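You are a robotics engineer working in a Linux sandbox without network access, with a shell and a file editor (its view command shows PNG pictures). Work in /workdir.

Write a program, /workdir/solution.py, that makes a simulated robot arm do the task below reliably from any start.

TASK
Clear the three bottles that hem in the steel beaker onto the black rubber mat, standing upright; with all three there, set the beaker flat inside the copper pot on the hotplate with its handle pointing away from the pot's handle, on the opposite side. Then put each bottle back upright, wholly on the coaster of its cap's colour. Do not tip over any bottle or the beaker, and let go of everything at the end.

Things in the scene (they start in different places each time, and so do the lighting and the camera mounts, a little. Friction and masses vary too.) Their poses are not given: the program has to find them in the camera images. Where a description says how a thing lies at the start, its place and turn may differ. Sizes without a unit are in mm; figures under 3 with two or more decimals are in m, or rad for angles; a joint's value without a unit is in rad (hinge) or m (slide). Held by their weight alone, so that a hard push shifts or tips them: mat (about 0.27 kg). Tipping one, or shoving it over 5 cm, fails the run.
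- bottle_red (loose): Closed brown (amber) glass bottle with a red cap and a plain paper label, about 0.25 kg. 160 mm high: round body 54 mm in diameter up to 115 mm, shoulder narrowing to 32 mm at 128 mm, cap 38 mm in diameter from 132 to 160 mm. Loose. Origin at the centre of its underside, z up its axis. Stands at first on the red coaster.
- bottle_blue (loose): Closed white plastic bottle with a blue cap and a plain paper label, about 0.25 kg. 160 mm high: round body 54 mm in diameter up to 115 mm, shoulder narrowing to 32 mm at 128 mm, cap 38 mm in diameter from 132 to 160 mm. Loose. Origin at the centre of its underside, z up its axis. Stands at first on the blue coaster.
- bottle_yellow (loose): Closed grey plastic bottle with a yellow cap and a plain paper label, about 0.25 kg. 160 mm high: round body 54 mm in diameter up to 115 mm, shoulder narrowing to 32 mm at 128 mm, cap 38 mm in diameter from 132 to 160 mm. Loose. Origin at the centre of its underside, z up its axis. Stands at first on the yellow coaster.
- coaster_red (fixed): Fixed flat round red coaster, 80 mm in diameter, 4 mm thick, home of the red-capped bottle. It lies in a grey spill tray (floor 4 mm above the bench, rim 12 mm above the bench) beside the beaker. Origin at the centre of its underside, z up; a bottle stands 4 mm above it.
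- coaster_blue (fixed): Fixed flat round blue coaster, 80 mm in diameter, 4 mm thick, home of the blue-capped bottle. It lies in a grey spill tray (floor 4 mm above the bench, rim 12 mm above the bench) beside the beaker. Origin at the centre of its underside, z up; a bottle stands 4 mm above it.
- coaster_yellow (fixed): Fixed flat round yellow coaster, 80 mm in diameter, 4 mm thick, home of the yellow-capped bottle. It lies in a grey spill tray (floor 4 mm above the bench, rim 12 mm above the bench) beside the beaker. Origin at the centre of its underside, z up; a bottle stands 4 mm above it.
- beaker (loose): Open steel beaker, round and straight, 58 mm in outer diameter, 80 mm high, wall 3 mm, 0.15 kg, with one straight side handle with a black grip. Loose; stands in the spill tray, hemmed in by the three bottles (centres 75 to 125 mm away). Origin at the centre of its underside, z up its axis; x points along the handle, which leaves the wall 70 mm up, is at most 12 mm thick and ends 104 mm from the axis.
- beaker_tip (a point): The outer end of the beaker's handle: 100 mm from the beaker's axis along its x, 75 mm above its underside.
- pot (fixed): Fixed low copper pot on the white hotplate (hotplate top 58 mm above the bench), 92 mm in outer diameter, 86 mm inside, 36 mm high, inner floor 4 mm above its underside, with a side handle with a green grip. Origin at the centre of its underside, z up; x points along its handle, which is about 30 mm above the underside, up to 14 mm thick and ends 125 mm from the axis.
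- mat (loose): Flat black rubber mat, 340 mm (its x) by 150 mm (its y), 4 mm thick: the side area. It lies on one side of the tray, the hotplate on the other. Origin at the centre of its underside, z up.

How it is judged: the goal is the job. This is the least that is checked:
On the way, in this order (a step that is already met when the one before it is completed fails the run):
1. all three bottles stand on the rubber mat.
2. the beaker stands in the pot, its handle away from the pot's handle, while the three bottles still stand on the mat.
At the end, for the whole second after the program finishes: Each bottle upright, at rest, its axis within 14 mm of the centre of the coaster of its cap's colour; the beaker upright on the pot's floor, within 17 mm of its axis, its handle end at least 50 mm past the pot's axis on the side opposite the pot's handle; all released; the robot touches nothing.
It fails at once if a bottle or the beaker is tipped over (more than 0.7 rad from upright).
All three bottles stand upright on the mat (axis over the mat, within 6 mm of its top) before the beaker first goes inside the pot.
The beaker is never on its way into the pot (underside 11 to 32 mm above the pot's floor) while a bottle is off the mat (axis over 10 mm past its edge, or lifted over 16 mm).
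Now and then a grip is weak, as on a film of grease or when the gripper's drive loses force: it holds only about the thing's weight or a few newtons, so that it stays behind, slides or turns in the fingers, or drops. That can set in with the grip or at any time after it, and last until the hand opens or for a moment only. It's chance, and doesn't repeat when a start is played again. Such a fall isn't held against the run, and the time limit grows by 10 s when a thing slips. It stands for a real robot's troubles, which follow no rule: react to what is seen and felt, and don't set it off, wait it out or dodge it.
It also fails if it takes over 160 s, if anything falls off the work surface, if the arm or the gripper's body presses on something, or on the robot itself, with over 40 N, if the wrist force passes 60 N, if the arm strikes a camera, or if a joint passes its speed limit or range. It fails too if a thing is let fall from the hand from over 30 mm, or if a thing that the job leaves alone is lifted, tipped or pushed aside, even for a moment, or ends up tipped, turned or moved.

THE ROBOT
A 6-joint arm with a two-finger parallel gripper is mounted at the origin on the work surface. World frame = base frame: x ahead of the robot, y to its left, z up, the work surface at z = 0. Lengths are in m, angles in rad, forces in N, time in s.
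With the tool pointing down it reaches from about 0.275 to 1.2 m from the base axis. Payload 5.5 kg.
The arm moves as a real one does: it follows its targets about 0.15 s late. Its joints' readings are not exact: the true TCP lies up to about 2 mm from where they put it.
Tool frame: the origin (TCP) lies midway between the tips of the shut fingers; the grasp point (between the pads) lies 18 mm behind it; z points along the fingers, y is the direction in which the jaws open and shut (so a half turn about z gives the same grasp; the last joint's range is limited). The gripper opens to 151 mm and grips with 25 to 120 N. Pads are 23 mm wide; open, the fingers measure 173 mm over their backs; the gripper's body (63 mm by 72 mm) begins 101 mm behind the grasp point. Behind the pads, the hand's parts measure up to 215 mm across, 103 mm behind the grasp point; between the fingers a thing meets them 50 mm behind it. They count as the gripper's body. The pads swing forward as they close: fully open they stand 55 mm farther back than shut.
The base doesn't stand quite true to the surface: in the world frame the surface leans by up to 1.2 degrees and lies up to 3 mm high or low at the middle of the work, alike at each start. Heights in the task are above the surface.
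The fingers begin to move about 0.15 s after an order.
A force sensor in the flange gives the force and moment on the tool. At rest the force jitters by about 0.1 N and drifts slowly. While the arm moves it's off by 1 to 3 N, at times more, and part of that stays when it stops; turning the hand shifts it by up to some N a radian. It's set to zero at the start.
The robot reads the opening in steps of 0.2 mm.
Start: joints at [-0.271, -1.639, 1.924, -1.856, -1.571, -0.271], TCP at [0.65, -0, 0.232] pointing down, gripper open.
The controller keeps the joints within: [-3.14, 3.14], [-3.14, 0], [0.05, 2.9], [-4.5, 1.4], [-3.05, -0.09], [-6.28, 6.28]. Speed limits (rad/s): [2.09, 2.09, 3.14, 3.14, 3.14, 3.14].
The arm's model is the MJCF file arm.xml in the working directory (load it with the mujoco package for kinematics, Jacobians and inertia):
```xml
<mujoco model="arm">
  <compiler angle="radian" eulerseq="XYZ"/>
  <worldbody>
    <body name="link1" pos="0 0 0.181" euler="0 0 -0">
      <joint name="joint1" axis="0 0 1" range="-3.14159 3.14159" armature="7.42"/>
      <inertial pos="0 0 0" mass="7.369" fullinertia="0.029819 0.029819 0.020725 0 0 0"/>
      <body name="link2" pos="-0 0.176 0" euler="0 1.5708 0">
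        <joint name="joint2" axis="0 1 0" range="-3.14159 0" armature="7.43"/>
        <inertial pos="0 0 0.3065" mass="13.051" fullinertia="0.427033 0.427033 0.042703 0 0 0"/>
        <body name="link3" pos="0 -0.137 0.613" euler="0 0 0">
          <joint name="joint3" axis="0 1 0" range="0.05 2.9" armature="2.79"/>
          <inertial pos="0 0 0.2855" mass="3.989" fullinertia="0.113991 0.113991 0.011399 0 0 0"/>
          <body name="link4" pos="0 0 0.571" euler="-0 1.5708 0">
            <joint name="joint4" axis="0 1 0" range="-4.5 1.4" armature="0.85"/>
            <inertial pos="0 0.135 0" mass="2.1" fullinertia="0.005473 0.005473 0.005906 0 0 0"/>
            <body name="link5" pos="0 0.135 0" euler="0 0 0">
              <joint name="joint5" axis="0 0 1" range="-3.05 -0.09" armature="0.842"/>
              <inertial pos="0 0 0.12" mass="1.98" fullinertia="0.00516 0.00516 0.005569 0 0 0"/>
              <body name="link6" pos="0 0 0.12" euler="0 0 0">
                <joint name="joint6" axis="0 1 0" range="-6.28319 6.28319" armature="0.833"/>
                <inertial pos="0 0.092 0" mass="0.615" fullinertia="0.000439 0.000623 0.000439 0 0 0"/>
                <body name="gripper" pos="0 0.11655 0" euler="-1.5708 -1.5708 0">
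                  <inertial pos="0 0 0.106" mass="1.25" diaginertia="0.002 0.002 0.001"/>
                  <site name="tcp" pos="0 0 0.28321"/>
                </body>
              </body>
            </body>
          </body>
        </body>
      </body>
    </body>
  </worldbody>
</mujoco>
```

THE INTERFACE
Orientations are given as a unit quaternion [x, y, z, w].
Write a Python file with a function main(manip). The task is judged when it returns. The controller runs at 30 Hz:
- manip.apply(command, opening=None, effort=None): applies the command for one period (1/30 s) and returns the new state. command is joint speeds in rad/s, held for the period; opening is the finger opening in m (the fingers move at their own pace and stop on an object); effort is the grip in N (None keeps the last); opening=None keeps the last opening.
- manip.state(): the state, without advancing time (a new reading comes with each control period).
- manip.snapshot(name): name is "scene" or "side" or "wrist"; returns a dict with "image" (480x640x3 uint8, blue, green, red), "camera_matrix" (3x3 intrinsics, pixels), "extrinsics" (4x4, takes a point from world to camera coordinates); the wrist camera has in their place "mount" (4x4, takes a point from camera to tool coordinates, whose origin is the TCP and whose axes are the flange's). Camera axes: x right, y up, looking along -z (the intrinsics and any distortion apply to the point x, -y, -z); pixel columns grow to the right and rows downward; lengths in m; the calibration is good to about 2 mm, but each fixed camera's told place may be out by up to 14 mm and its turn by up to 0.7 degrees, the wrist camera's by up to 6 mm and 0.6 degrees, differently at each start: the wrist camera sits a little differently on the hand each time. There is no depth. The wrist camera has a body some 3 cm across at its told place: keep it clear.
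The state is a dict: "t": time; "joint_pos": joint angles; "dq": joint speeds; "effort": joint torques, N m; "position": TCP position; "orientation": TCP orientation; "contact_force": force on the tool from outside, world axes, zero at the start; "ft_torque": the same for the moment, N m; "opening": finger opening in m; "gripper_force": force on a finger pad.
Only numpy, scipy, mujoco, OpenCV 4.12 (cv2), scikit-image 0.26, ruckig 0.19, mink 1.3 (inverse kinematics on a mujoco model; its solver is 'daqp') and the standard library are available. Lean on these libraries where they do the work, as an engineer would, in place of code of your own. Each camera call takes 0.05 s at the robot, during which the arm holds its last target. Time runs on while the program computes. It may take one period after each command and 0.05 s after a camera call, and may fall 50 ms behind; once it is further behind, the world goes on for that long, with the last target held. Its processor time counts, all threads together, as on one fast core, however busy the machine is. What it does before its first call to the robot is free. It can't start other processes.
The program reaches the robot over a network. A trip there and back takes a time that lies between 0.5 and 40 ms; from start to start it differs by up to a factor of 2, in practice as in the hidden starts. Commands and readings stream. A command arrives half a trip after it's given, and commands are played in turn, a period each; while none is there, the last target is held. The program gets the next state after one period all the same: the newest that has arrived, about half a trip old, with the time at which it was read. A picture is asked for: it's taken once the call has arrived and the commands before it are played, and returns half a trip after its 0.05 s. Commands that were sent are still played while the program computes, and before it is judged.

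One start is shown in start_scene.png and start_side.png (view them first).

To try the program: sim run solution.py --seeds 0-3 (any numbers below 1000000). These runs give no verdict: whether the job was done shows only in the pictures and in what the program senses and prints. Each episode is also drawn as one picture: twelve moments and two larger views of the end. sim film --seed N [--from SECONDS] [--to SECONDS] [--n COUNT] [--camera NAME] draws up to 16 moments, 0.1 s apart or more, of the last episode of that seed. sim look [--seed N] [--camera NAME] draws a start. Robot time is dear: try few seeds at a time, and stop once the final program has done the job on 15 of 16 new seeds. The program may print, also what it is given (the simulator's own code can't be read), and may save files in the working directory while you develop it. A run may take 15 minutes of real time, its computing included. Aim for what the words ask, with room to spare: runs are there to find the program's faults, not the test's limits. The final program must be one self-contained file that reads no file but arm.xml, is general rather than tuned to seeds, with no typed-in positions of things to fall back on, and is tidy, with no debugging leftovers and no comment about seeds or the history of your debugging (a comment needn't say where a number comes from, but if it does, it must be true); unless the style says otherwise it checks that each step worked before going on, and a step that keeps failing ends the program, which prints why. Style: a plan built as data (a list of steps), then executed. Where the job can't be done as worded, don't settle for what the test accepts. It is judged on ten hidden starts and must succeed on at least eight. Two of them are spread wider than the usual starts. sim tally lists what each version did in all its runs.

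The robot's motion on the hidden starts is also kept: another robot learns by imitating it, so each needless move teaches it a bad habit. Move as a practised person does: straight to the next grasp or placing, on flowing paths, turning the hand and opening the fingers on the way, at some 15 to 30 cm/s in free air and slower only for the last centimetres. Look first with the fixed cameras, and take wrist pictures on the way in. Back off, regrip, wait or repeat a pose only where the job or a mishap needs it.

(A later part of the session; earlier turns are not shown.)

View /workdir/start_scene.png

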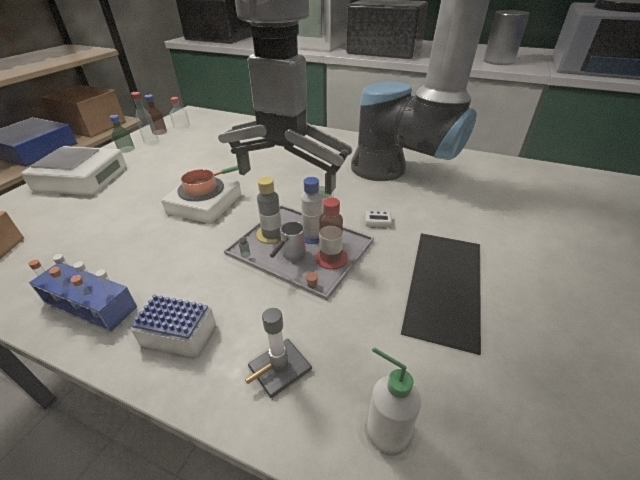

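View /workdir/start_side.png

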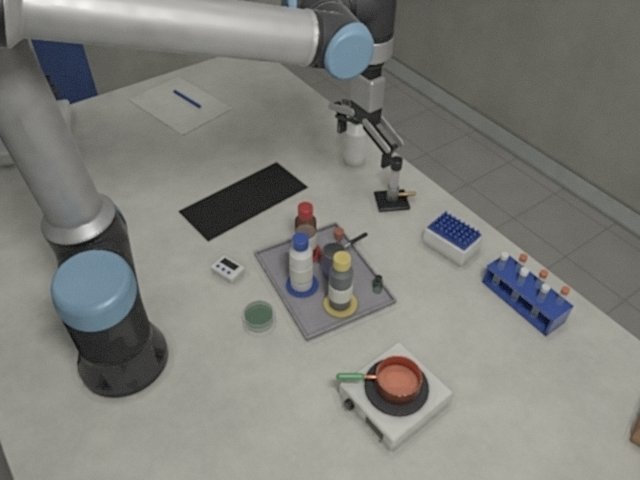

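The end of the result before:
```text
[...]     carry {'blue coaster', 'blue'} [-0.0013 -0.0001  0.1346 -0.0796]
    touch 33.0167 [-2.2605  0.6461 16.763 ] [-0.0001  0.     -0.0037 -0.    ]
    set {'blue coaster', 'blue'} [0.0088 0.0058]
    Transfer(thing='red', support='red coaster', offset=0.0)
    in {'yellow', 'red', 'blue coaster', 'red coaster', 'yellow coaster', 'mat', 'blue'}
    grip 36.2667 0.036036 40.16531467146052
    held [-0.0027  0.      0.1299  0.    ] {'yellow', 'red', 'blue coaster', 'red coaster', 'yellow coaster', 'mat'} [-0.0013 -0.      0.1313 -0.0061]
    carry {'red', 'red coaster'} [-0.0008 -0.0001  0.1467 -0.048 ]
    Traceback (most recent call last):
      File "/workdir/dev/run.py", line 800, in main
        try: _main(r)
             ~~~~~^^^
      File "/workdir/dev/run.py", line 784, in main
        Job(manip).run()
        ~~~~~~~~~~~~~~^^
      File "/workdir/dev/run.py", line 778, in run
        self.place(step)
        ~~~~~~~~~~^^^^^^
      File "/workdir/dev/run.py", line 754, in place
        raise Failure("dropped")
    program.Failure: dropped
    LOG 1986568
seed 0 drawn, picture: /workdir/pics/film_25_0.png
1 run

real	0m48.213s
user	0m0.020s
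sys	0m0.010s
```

View /workdir/pics/film_25_0.png

```bash
cd /workdir; cat > dev/tr.py <<'E'
import pickle,sys,numpy as np,mujoco
np.set_printoptions(precision=1,suppress=True,linewidth=200,floatmode='fixed')
L=pickle.load(open(f'data/run_{sys.argv[1]}.pkl','rb'))
m=mujoco.MjModel.from_xml_path('arm.xml');d=mujoco.MjData(m)
q=np.array(L[0][2]['joint_pos']);t=0
rng=[tuple(map(float,a.split('-'))) for a in sys.argv[2:]]
for k,a,r in L:
    if k=='apply': q=q+a[0]/30
    if k!='snap': t=r['t']
    if not any(x<=t<=y for x,y in rng): continue
    if k=='snap': print('snap',a);continue
    d.qpos[:]=q;mujoco.mj_kinematics(m,d)
    print(k[0],'%.3f'%t,'tgt',d.site_xpos[0]*1e3,'pos',r['position']*1e3,'F',r['contact_force'],'T',r['ft_torque']*100,'op %.1f'%(r['opening']*1e3),a[1] if a else '','g %.1f'%r['gripper_force'])
E
python dev/tr.py 1986568 1.3-3.2 4.4-5.8 36-39
python - <<'E'
import pickle,cv2,numpy as np
L=pickle.load(open('/workdir/data/run_1986568.pkl','rb'))
I=[r['image'] for k,a,r in L if k=='snap' and a=='wrist']
I=[I[i] for i in (1,2,3,5,6,19,20,22,23,24,-2,-1)]
cv2.imwrite('/workdir/pics/z.png',np.vstack([np.hstack(I[i:i+3]) for i in range(0,12,3)]))
E
```

View /workdir/pics/z.png

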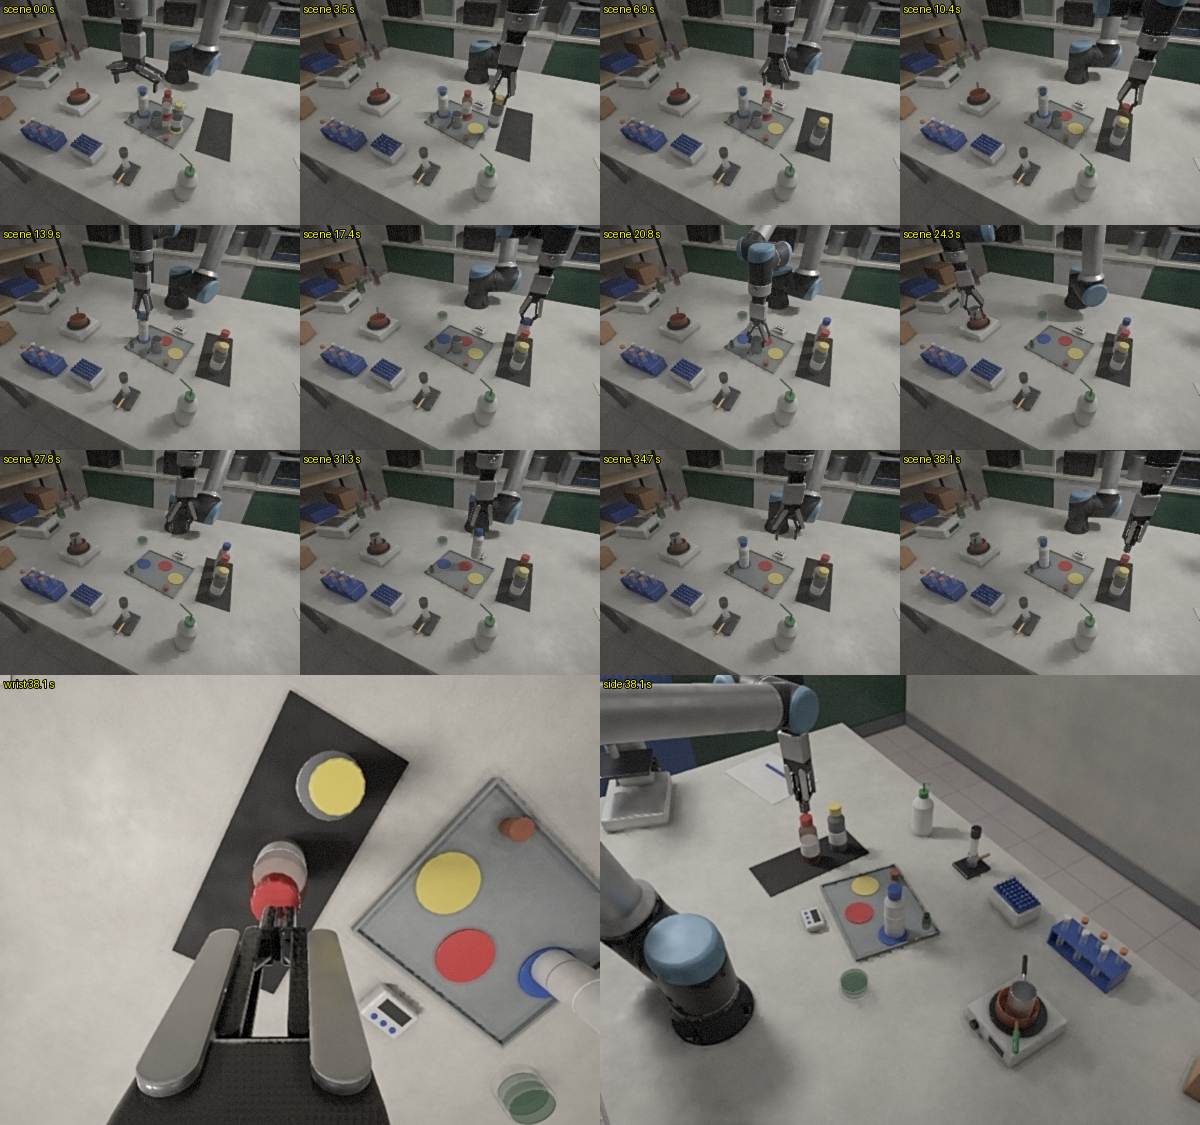

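```text
s 1.325 tgt [534.3 138.0 221.2] pos [549.8 120.5 227.8] F [-2.3  2.0 -0.1] T [36.0 26.0 -0.2] op 74.1  g 0.0
a 1.358 tgt [530.6 142.4 216.9] pos [545.1 125.9 226.0] F [-2.1  3.6 -1.5] T [42.3 35.7 -0.2] op 74.1 0.074 g 0.0
a 1.392 tgt [527.7 145.9 211.7] pos [541.5 130.0 224.3] F [-0.8  1.3 -0.3] T [11.3 14.0  0.5] op 74.1 0.074 g 0.0
a 1.425 tgt [525.5 148.5 205.5] pos [538.4 133.7 222.4] F [-0.0  0.2  0.2] T [ 4.8  5.2 -0.1] op 74.1 0.074 g 0.0
a 1.458 tgt [523.9 150.3 198.4] pos [535.6 137.2 219.7] F [-0.0 -0.1  1.0] T [ 5.0  4.3 -0.5] op 74.1 0.074 g 0.0
a 1.492 tgt [523.0 151.2 190.5] pos [532.9 140.4 216.1] F [-0.1  0.9  1.8] T [ 9.6  8.2 -0.4] op 74.1 0.074 g 0.0
a 1.525 tgt [522.6 151.6 182.3] pos [530.6 143.3 211.5] F [-1.2  1.1  2.2] T [14.3 12.1 -0.5] op 74.1 0.074 g 0.0
a 1.558 tgt [522.6 151.6 174.5] pos [528.6 145.7 206.0] F [-1.6  1.4  1.6] T [16.7 13.8 -0.3] op 74.1 0.074 g 0.0
a 1.592 tgt [522.6 151.6 167.5] pos [527.0 147.5 199.7] F [-1.0  1.7  1.6] T [16.2 12.5  0.5] op 74.1 0.074 g 0.0
a 1.625 tgt [522.6 151.6 161.4] pos [525.7 148.8 192.7] F [-0.3  1.5  1.4] T [13.4  8.4 -0.1] op 74.1 0.074 g 0.0
a 1.658 tgt [522.6 151.6 156.1] pos [524.8 149.8 185.7] F [-0.1  0.8  0.3] T [10.1  8.7  0.1] op 74.1 0.074 g 0.0
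a 1.692 tgt [522.6 151.6 151.8] pos [524.1 150.4 178.8] F [-0.6  0.0 -1.0] T [6.4 7.4 0.1] op 74.1 0.074 g 0.0
a 1.725 tgt [522.7 151.6 148.4] pos [523.6 150.8 172.2] F [ 0.0  1.1 -1.3] T [4.3 4.7 0.2] op 74.1 0.074 g 0.0
a 1.758 tgt [522.7 151.6 145.7] pos [523.2 151.1 166.3] F [-0.4  0.7 -1.8] T [3.5 3.1 0.7] op 74.1 0.074 g 0.0
a 1.792 tgt [522.7 151.6 143.5] pos [523.0 151.2 160.9] F [-0.9  0.6 -1.5] T [2.8 2.3 0.7] op 74.1 0.074 g 0.0
a 1.825 tgt [522.7 151.6 141.5] pos [522.8 151.4 156.4] F [ 0.0  0.2 -0.7] T [ 2.8  1.0 -0.0] op 74.1 0.074 g 0.0
a 1.858 tgt [522.7 151.6 139.5] pos [522.6 151.4 152.4] F [ 0.2 -0.6 -1.1] T [1.8 1.6 0.1] op 74.1 0.074 g 0.0
a 1.892 tgt [522.7 151.6 137.9] pos [522.6 151.5 149.2] F [ 0.6  0.4 -0.4] T [1.6 0.3 0.3] op 74.1 0.074 g 0.0
a 1.925 tgt [522.7 151.6 136.5] pos [522.6 151.5 146.4] F [ 0.8  0.5 -0.7] T [1.3 0.1 0.5] op 74.1 0.074 g 0.0
a 1.958 tgt [522.7 151.6 135.7] pos [522.6 151.5 143.8] F [ 0.4 -0.2 -0.7] T [ 1.8  0.6 -0.4] op 74.1 0.074 g 0.0
a 1.992 tgt [522.7 151.6 135.3] pos [522.6 151.6 141.6] F [ 0.2  0.6 -0.6] T [ 1.3 -0.4 -0.5] op 74.1 0.074 g 0.0
a 2.025 tgt [522.7 151.6 135.2] pos [522.5 151.6 139.8] F [ 0.0  0.6 -1.0] T [1.1 0.2 0.5] op 74.1 0.074 g 0.0
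a 2.058 tgt [522.7 151.6 135.2] pos [522.5 151.6 138.4] F [-0.0  0.3 -0.7] T [0.8 1.1 0.4] op 74.1 0.0 g 0.0
a 2.092 tgt [522.7 151.6 135.2] pos [522.5 151.6 137.3] F [-0.2  0.1 -0.9] T [1.0 2.0 0.4] op 74.1 0.0 g 0.0
a 2.125 tgt [522.7 151.6 135.2] pos [522.5 151.6 136.6] F [-0.6  0.2 -0.8] T [0.1 1.5 0.4] op 74.1 0.0 g 0.0
a 2.158 tgt [522.7 151.6 135.2] pos [522.5 151.6 136.1] F [-0.5  0.5 -0.7] T [ 0.9  1.1 -0.6] op 74.1 0.0 g 0.0
a 2.192 tgt [522.7 151.6 135.2] pos [522.6 151.6 135.8] F [-0.4  0.2 -0.7] T [ 0.9 -0.7  1.1] op 73.5 0.0 g 0.0
a 2.225 tgt [522.7 151.6 135.2] pos [522.6 151.6 135.6] F [-0.5  0.4 -0.4] T [ 1.3 -0.0  0.5] op 69.0 0.0 g 0.0
a 2.258 tgt [522.7 151.6 135.2] pos [522.6 151.6 135.5] F [-0.3  0.4 -0.4] T [0.8 0.5 0.1] op 63.8 0.0 g 0.0
a 2.292 tgt [522.7 151.6 135.2] pos [522.6 151.6 135.4] F [-0.6  0.6 -0.4] T [1.3 1.6 0.4] op 58.4 0.0 g 0.0
a 2.325 tgt [522.7 151.6 135.2] pos [522.6 151.6 135.3] F [-0.4  0.2 -0.4] T [1.3 1.3 1.1] op 53.0 0.0 g 0.0
a 2.358 tgt [522.7 151.6 135.2] pos [522.7 151.6 135.3] F [-0.4  0.6 -0.4] T [1.2 0.6 0.5] op 47.7 0.0 g 0.0
a 2.392 tgt [522.7 151.6 135.2] pos [522.7 151.6 135.3] F [-0.3  0.3 -0.7] T [1.2 1.7 0.6] op 42.4 0.0 g 0.0
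a 2.425 tgt [522.7 151.6 135.2] pos [522.7 151.5 135.3] F [-2.2  2.2 10.1] T [-14.1  37.8  -0.6] op 37.3 0.0 g 14.1
a 2.458 tgt [522.7 151.6 135.2] pos [523.0 151.5 135.6] F [-1.5 -0.9  4.7] T [-41.5  46.7   1.1] op 36.0 0.0 g 40.5
snap wrist
s 2.517 tgt [522.7 151.6 135.2] pos [523.0 151.5 135.6] F [-0.9 -0.7  4.3] T [-35.9  28.6  -0.0] op 36.0  g 40.1
a 2.550 tgt [522.7 151.6 135.5] pos [523.0 151.5 135.6] F [-0.9 -0.8  4.0] T [-35.7  27.7   1.0] op 36.0 0.0 g 40.1
a 2.583 tgt [522.7 151.6 136.2] pos [523.0 151.5 135.6] F [-0.5 -0.6  3.5] T [-35.2  23.5   0.1] op 36.0 0.0 g 40.1
a 2.617 tgt [522.7 151.6 137.5] pos [522.9 151.5 135.6] F [-0.4 -0.5  1.4] T [-32.2  12.6   0.2] op 36.0 0.0 g 40.1
a 2.650 tgt [522.7 151.6 139.6] pos [522.7 151.5 135.7] F [ 0.3 -0.2 -2.9] T [-17.5  -4.7  -0.4] op 36.0 0.0 g 40.6
a 2.683 tgt [522.7 151.6 142.7] pos [522.5 151.6 136.0] F [-0.4  0.1 -4.7] T [ 1.6  4.9 -0.3] op 36.0 0.0 g 40.8
a 2.717 tgt [522.6 151.6 146.7] pos [522.3 151.6 136.7] F [-0.3  0.9 -5.3] T [0.9 7.3 0.6] op 36.0 0.0 g 40.8
a 2.750 tgt [522.6 151.6 151.5] pos [522.2 151.6 138.0] F [-0.3  0.4 -5.5] T [0.4 4.3 0.4] op 36.0 0.0 g 40.8
a 2.783 tgt [522.6 151.6 157.3] pos [522.1 151.6 140.1] F [ 0.5  0.3 -6.2] T [ 0.8  3.4 -0.4] op 36.0 0.0 g 40.8
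a 2.817 tgt [522.6 151.8 163.8] pos [522.0 151.6 142.9] F [-0.0  0.1 -5.3] T [0.1 3.1 0.9] op 36.0 0.0 g 40.8
a 2.850 tgt [522.7 152.6 170.5] pos [522.0 151.6 146.5] F [-0.2 -0.8 -5.1] T [-2.2  3.7 -0.1] op 36.0 0.0 g 40.8
a 2.883 tgt [522.9 154.3 176.7] pos [522.1 151.7 151.0] F [-0.1 -0.9 -5.0] T [-6.0  3.2 -0.2] op 36.0 0.0 g 40.8
snap wrist
s 2.942 tgt [522.9 154.3 176.7] pos [522.3 152.3 160.0] F [ 0.5  0.6 -2.9] T [-0.6  9.7  0.1] op 36.0  g 40.8
a 2.975 tgt [523.1 157.2 182.1] pos [522.7 152.8 164.9] F [ 0.2  0.2 -1.5] T [ 4.7 -2.2  0.0] op 36.0 0.0 g 40.8
a 3.008 tgt [523.3 161.3 186.9] pos [522.9 153.4 169.0] F [-0.8 -1.6 -3.0] T [-18.7  -8.3   0.9] op 36.0 0.0 g 40.8
a 3.042 tgt [523.3 166.6 190.9] pos [522.9 154.4 172.6] F [-0.2 -1.1 -3.4] T [-28.4   3.2   0.1] op 36.0 0.0 g 40.8
a 3.075 tgt [523.1 173.0 194.1] pos [522.9 156.2 176.4] F [-0.0 -1.1 -3.7] T [-38.4   5.6   0.1] op 36.0 0.0 g 40.8
a 3.108 tgt [523.1 180.3 196.6] pos [522.9 158.9 180.3] F [ 0.6 -1.1 -3.8] T [-43.0   3.8   0.3] op 36.0 0.0 g 40.8
a 3.142 tgt [523.2 188.1 198.2] pos [523.1 162.6 184.1] F [-0.3 -2.4 -3.0] T [-44.8   2.9   0.5] op 36.0 0.0 g 40.8
a 3.175 tgt [523.7 196.0 199.1] pos [523.2 167.2 187.6] F [-0.6 -2.0 -3.3] T [-38.4   4.0   0.5] op 36.0 0.0 g 40.8
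a 4.408 tgt [546.6 346.9 138.2] pos [546.1 346.6 145.3] F [-0.6  0.8 -3.9] T [3.0 2.5 0.0] op 36.0 0.0 g 40.8
a 4.442 tgt [546.6 346.9 138.1] pos [546.1 346.7 143.2] F [ 0.1 -0.0 -3.9] T [2.5 1.0 0.0] op 36.0 0.0 g 40.8
a 4.475 tgt [546.6 346.9 137.5] pos [546.1 346.7 141.6] F [ 0.2  0.6 -4.2] T [ 2.0  2.0 -0.3] op 36.0 0.0 g 40.8
a 4.508 tgt [546.6 346.9 136.8] pos [546.1 346.7 140.3] F [-0.1 -0.2 -3.7] T [0.6 4.2 0.0] op 36.0 0.0 g 40.8
a 4.542 tgt [546.6 346.9 136.1] pos [546.1 346.8 139.3] F [-0.1  0.3 -3.4] T [2.0 3.4 0.0] op 36.0 0.0 g 40.8
a 4.575 tgt [546.6 346.9 135.5] pos [546.1 346.8 138.4] F [-0.2  0.2 -3.5] T [2.8 1.5 0.5] op 36.0 0.0 g 40.8
a 4.608 tgt [546.6 346.9 134.8] pos [546.2 346.8 137.7] F [-0.5  0.3 -3.1] T [2.6 3.4 0.1] op 36.0 0.0 g 40.8
a 4.642 tgt [546.6 346.9 134.1] pos [546.2 346.8 136.9] F [-0.1 -0.1 -3.2] T [1.1 3.2 0.2] op 36.0 0.0 g 40.8
a 4.675 tgt [546.6 346.9 133.5] pos [546.2 346.8 136.2] F [-0.5  0.0 -3.5] T [2.4 3.5 0.7] op 36.0 0.0 g 40.8
a 4.708 tgt [546.6 346.9 132.8] pos [546.2 346.8 135.5] F [-0.4 -0.1 -2.8] T [2.3 3.0 0.0] op 36.0 0.0 g 40.8
a 4.742 tgt [546.6 346.9 132.1] pos [546.3 346.8 134.9] F [-0.4 -0.1 -3.1] T [1.8 3.7 0.5] op 36.0 0.0 g 40.8
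a 4.775 tgt [546.6 346.9 131.5] pos [546.3 346.8 134.2] F [-0.5 -0.4 -3.2] T [1.7 3.2 0.6] op 36.0 0.0 g 40.8
a 4.808 tgt [546.6 346.9 130.8] pos [546.3 346.8 133.5] F [-0.6 -0.3 -3.3] T [ 1.9  3.8 -0.2] op 36.0 0.0 g 40.8
a 4.842 tgt [546.6 346.9 130.1] pos [546.3 346.8 132.8] F [-0.3  0.2 -3.1] T [1.5 2.8 0.4] op 36.0 0.0 g 40.8
a 4.875 tgt [546.6 346.9 129.5] pos [546.3 346.8 132.2] F [-0.3 -0.2 -3.4] T [1.2 3.1 0.2] op 36.0 0.0 g 40.8
a 4.908 tgt [546.6 346.9 128.8] pos [546.3 346.8 131.5] F [-1.6 -2.7 11.9] T [-92.1  50.3   1.1] op 36.0 0.0 g 42.8
a 4.942 tgt [546.6 346.9 130.1] pos [546.8 346.9 131.4] F [-2.0 -2.4 15.4] T [-115.0   89.2    0.7] op 36.0 0.0 g 42.7
a 4.975 tgt [546.6 346.9 131.5] pos [547.2 347.0 131.3] F [-3.0 -3.1 18.3] T [-137.2  125.2    0.1] op 36.0 0.0 g 43.0
a 5.008 tgt [546.6 346.9 131.5] pos [547.4 347.0 131.4] F [-2.9 -2.7 14.9] T [-126.0  119.9    0.2] op 36.0 0.074 g 42.6
a 5.042 tgt [546.6 346.9 131.5] pos [547.3 347.0 131.5] F [-2.7 -2.4  9.9] T [-94.9  97.9  -0.1] op 36.0 0.074 g 42.3
a 5.075 tgt [546.6 346.9 131.5] pos [547.1 347.0 131.5] F [-1.9 -1.9  6.6] T [-74.1  77.6   0.4] op 36.0 0.074 g 41.9
a 5.108 tgt [546.6 346.9 131.5] pos [547.0 347.0 131.6] F [-2.0 -1.5  4.9] T [-57.1  64.1   0.5] op 36.0 0.074 g 41.6
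a 5.142 tgt [546.6 346.9 131.5] pos [546.9 346.9 131.6] F [-0.8 -0.4 -2.3] T [-3.1 14.6 -0.5] op 36.7 0.074 g 24.2
a 5.175 tgt [546.6 346.9 131.5] pos [546.6 346.9 131.4] F [-0.8 -0.4 -0.0] T [-0.1  5.1 -0.4] op 41.0 0.074 g 0.0
a 5.208 tgt [546.6 346.9 131.5] pos [546.6 346.9 131.4] F [-0.6 -0.2 -0.0] T [-0.7  3.3  1.1] op 46.4 0.074 g 0.0
a 5.242 tgt [546.6 346.9 131.5] pos [546.6 346.9 131.4] F [-0.6 -0.2  0.3] T [0.6 3.0 0.1] op 51.6 0.074 g 0.0
snap wrist
s 5.300 tgt [546.6 346.9 131.5] pos [546.6 346.9 131.5] F [-0.4  0.0  0.0] T [0.3 2.1 0.3] op 61.0  g 0.0
a 5.333 tgt [546.6 346.9 131.8] pos [546.6 346.9 131.5] F [-0.6 -0.2  0.4] T [-0.1  3.0  0.6] op 66.2 0.074 g 0.0
a 5.367 tgt [546.6 346.9 132.5] pos [546.6 346.9 131.5] F [-0.3 -0.1  0.3] T [0.1 2.2 0.7] op 71.6 0.074 g 0.0
a 5.400 tgt [546.6 346.9 133.8] pos [546.5 346.9 131.6] F [-0.6  0.1 -0.4] T [-0.0  1.6  0.5] op 73.8 0.074 g 0.0
a 5.433 tgt [546.5 346.9 135.9] pos [546.5 346.9 131.8] F [-0.5 -0.1 -0.6] T [-0.8  1.5 -0.3] op 73.9 0.074 g 0.0
a 5.467 tgt [546.5 346.9 138.9] pos [546.4 346.9 132.3] F [-0.6 -0.1 -0.6] T [0.4 2.1 0.6] op 73.9 0.074 g 0.0
a 5.500 tgt [546.5 346.9 142.9] pos [546.4 346.9 133.1] F [-0.7 -0.3 -1.3] T [ 0.6  1.2 -0.2] op 73.9 0.074 g 0.0
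a 5.533 tgt [546.5 346.9 147.8] pos [546.3 346.9 134.6] F [-0.0 -0.3 -1.4] T [-0.0  1.6  0.3] op 73.9 0.074 g 0.0
a 5.567 tgt [546.5 346.9 153.6] pos [546.3 346.8 136.7] F [-0.6 -0.4 -1.3] T [ 0.9  0.9 -0.1] op 73.9 0.074 g 0.0
a 5.600 tgt [546.5 346.8 160.3] pos [546.2 346.8 139.5] F [-0.6  0.2 -1.5] T [1.0 1.9 0.4] op 73.9 0.074 g 0.0
a 5.633 tgt [546.3 346.2 167.5] pos [546.2 346.8 143.1] F [-1.0  0.6 -1.9] T [ 2.6  0.7 -0.3] op 73.9 0.074 g 0.0
a 5.667 tgt [545.8 344.9 174.7] pos [546.2 346.7 147.6] F [ 0.9  0.2 -1.0] T [ 3.1 -2.0 -0.2] op 73.9 0.074 g 0.0
a 5.700 tgt [544.9 342.5 181.3] pos [546.2 346.5 152.8] F [-0.1  0.3 -1.3] T [ 7.3 -0.6 -0.9] op 73.9 0.074 g 0.0
a 5.733 tgt [543.7 339.0 187.1] pos [546.1 346.1 158.7] F [0.9 0.3 0.3] T [13.8 -4.0 -0.2] op 73.9 0.074 g 0.0
a 5.767 tgt [542.1 334.4 192.1] pos [545.9 345.2 164.9] F [ 0.6  0.7 -0.5] T [19.8 -5.0  0.5] op 73.9 0.074 g 0.0
a 5.800 tgt [540.0 328.6 196.5] pos [545.5 343.6 171.1] F [0.7 1.4 0.0] T [23.9 -6.5 -0.2] op 73.9 0.074 g 0.0
a 36.000 tgt [451.2 345.8 133.4] pos [451.0 345.8 134.1] F [-5.3 -0.2  0.7] T [ 0.6 18.1  5.2] op 73.5 0.0 g 0.0
a 36.033 tgt [451.2 345.8 133.4] pos [451.1 345.8 133.9] F [-5.4 -0.2  0.5] T [ 0.6 16.6  5.5] op 69.0 0.0 g 0.0
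a 36.067 tgt [451.2 345.8 133.4] pos [451.1 345.8 133.7] F [-4.9  0.0  0.4] T [ 0.3 17.3  5.2] op 63.8 0.0 g 0.0
a 36.100 tgt [451.2 345.8 133.4] pos [451.1 345.8 133.6] F [-5.2 -0.3  0.6] T [ 0.4 18.3  5.1] op 58.4 0.0 g 0.0
a 36.133 tgt [451.2 345.8 133.4] pos [451.1 345.8 133.5] F [-5.3 -0.3  0.5] T [ 0.8 17.4  4.4] op 53.0 0.0 g 0.0
a 36.167 tgt [451.2 345.8 133.4] pos [451.1 345.8 133.5] F [-5.0 -0.3  0.7] T [ 1.7 18.1  4.5] op 47.7 0.0 g 0.0
a 36.200 tgt [451.2 345.8 133.4] pos [451.1 345.8 133.4] F [-5.1 -0.4  0.7] T [ 0.8 17.5  4.7] op 42.4 0.0 g 0.0
a 36.233 tgt [451.2 345.8 133.4] pos [451.2 345.8 133.4] F [-7.6  0.2 11.3] T [-15.3  53.2   4.8] op 37.3 0.0 g 14.2
a 36.267 tgt [451.2 345.8 133.4] pos [451.5 346.0 133.8] F [-6.6 -0.7  5.0] T [-10.4  57.1   6.6] op 36.0 0.0 g 40.2
snap wrist
s 36.333 tgt [451.2 345.8 133.4] pos [451.5 346.0 133.8] F [-5.9 -0.6  5.1] T [-12.1  47.0   6.0] op 36.0  g 40.0
a 36.367 tgt [451.2 345.8 133.7] pos [451.5 346.0 133.8] F [-5.9 -0.7  5.1] T [-13.0  46.6   6.6] op 36.0 0.0 g 40.0
a 36.400 tgt [451.2 345.8 134.3] pos [451.5 346.0 133.8] F [-5.7 -0.6  4.4] T [-11.3  41.9   5.5] op 36.0 0.0 g 40.0
a 36.433 tgt [451.1 345.8 135.7] pos [451.4 345.9 133.8] F [-5.3 -0.4  1.0] T [-1.4 13.9  4.6] op 36.0 0.0 g 40.2
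a 36.467 tgt [451.1 345.8 137.7] pos [451.2 345.9 133.9] F [-5.4  0.1 -1.6] T [11.5 18.4  4.9] op 36.0 0.0 g 39.9
a 36.500 tgt [451.1 345.8 140.8] pos [451.0 345.8 134.2] F [-5.3 -0.2 -1.2] T [-5.1 17.3  4.5] op 37.0 0.0 g 15.6
a 36.533 tgt [451.1 345.8 144.8] pos [450.9 345.8 135.0] F [-4.5 -0.5 -1.9] T [-2.9 17.1  4.5] op 37.3 0.0 g 11.4
a 36.567 tgt [451.1 345.8 149.7] pos [450.9 345.7 136.4] F [-5.4  0.0 -1.9] T [-3.8 17.0  5.1] op 37.3 0.0 g 10.4
a 36.600 tgt [451.1 345.8 155.5] pos [450.8 345.7 138.5] F [-5.2  0.3 -2.6] T [-3.9 16.1  5.2] op 37.3 0.0 g 9.9
a 36.633 tgt [451.1 345.8 162.1] pos [450.8 345.7 141.3] F [-5.5 -0.3 -2.5] T [-4.5 17.5  5.3] op 37.3 0.0 g 9.1
a 36.667 tgt [451.1 345.4 169.1] pos [450.8 345.7 145.0] F [-5.2 -0.5 -2.9] T [-5.5 16.1  5.3] op 37.3 0.0 g 8.2
a 36.700 tgt [451.1 344.2 175.8] pos [450.8 345.6 149.4] F [-5.6 -0.3 -2.0] T [-4.2 15.8  5.1] op 37.3 0.0 g 7.0
snap wrist
s 36.767 tgt [451.1 344.2 175.8] pos [451.1 345.3 160.0] F [-5.6 -0.1  0.9] T [-6.7 17.2  4.7] op 37.0  g 4.9
a 36.800 tgt [451.1 342.1 181.7] pos [451.4 345.1 164.9] F [-5.1 -0.2  1.7] T [ 0.5 14.5  5.0] op 32.3 0.0 g 0.0
a 36.833 tgt [451.3 338.9 187.0] pos [451.5 344.9 168.8] F [-5.1  0.4  0.4] T [12.1 13.1  4.6] op 23.9 0.0 g 0.0
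```

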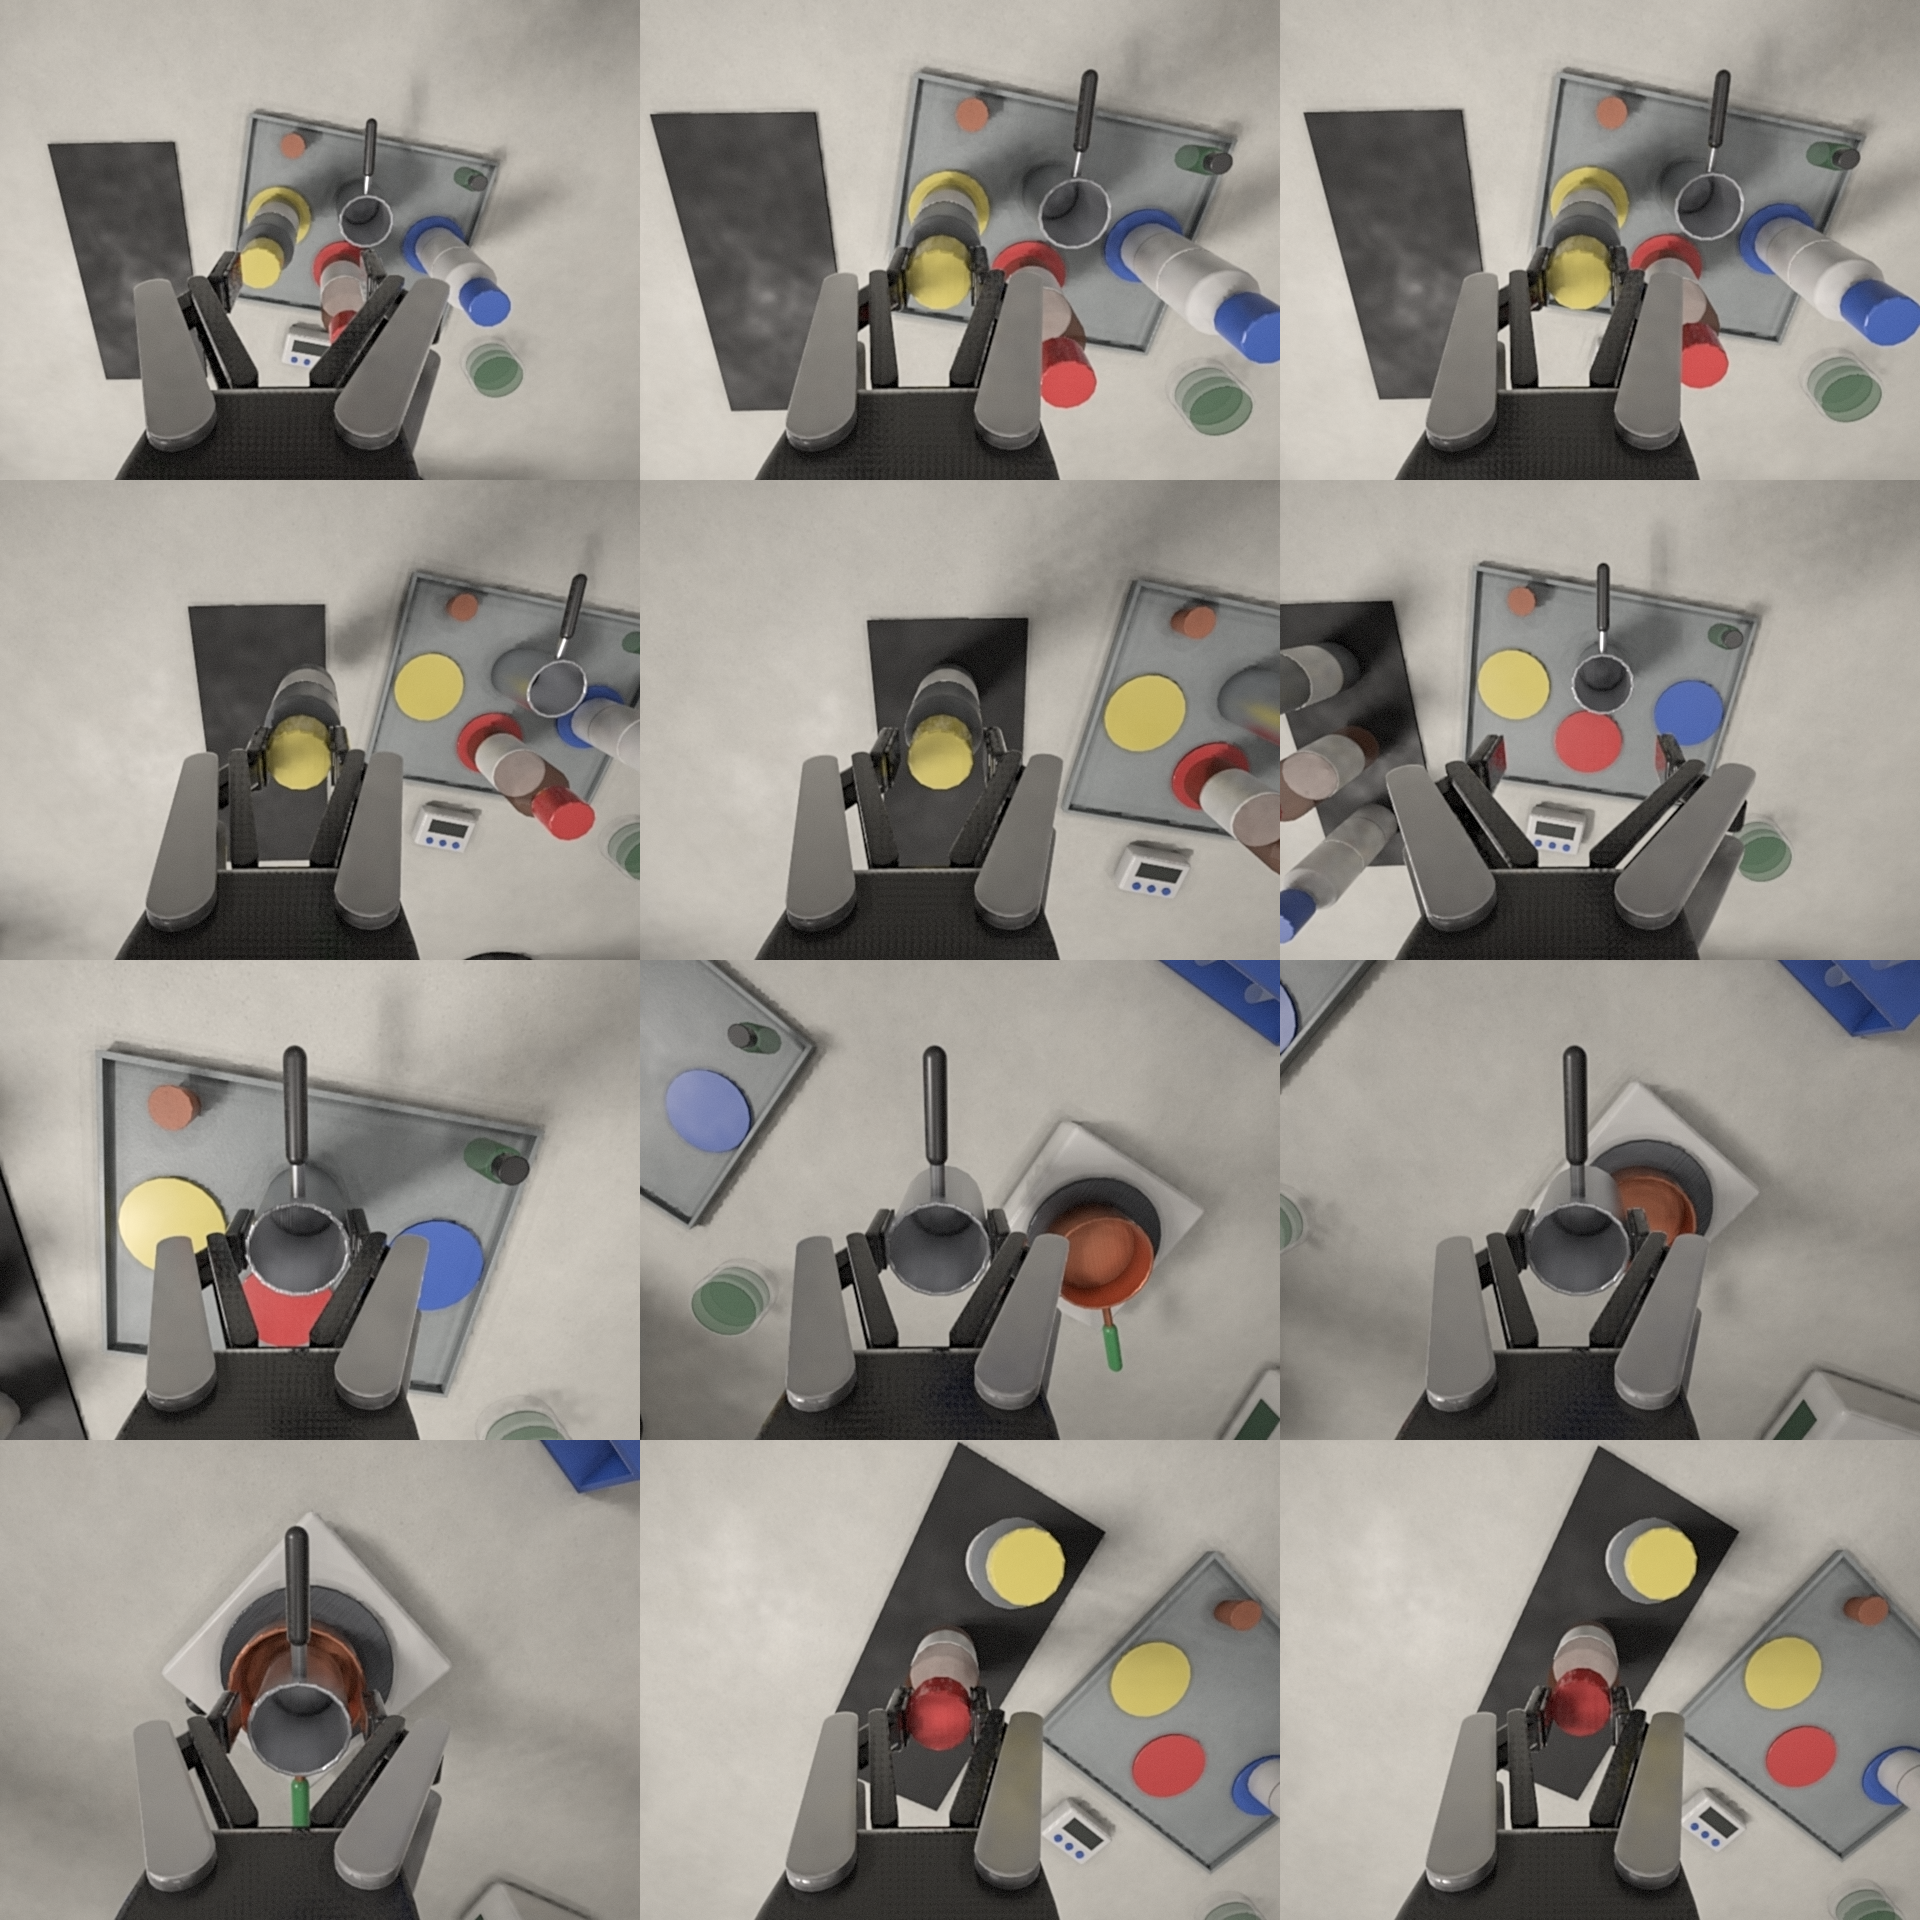

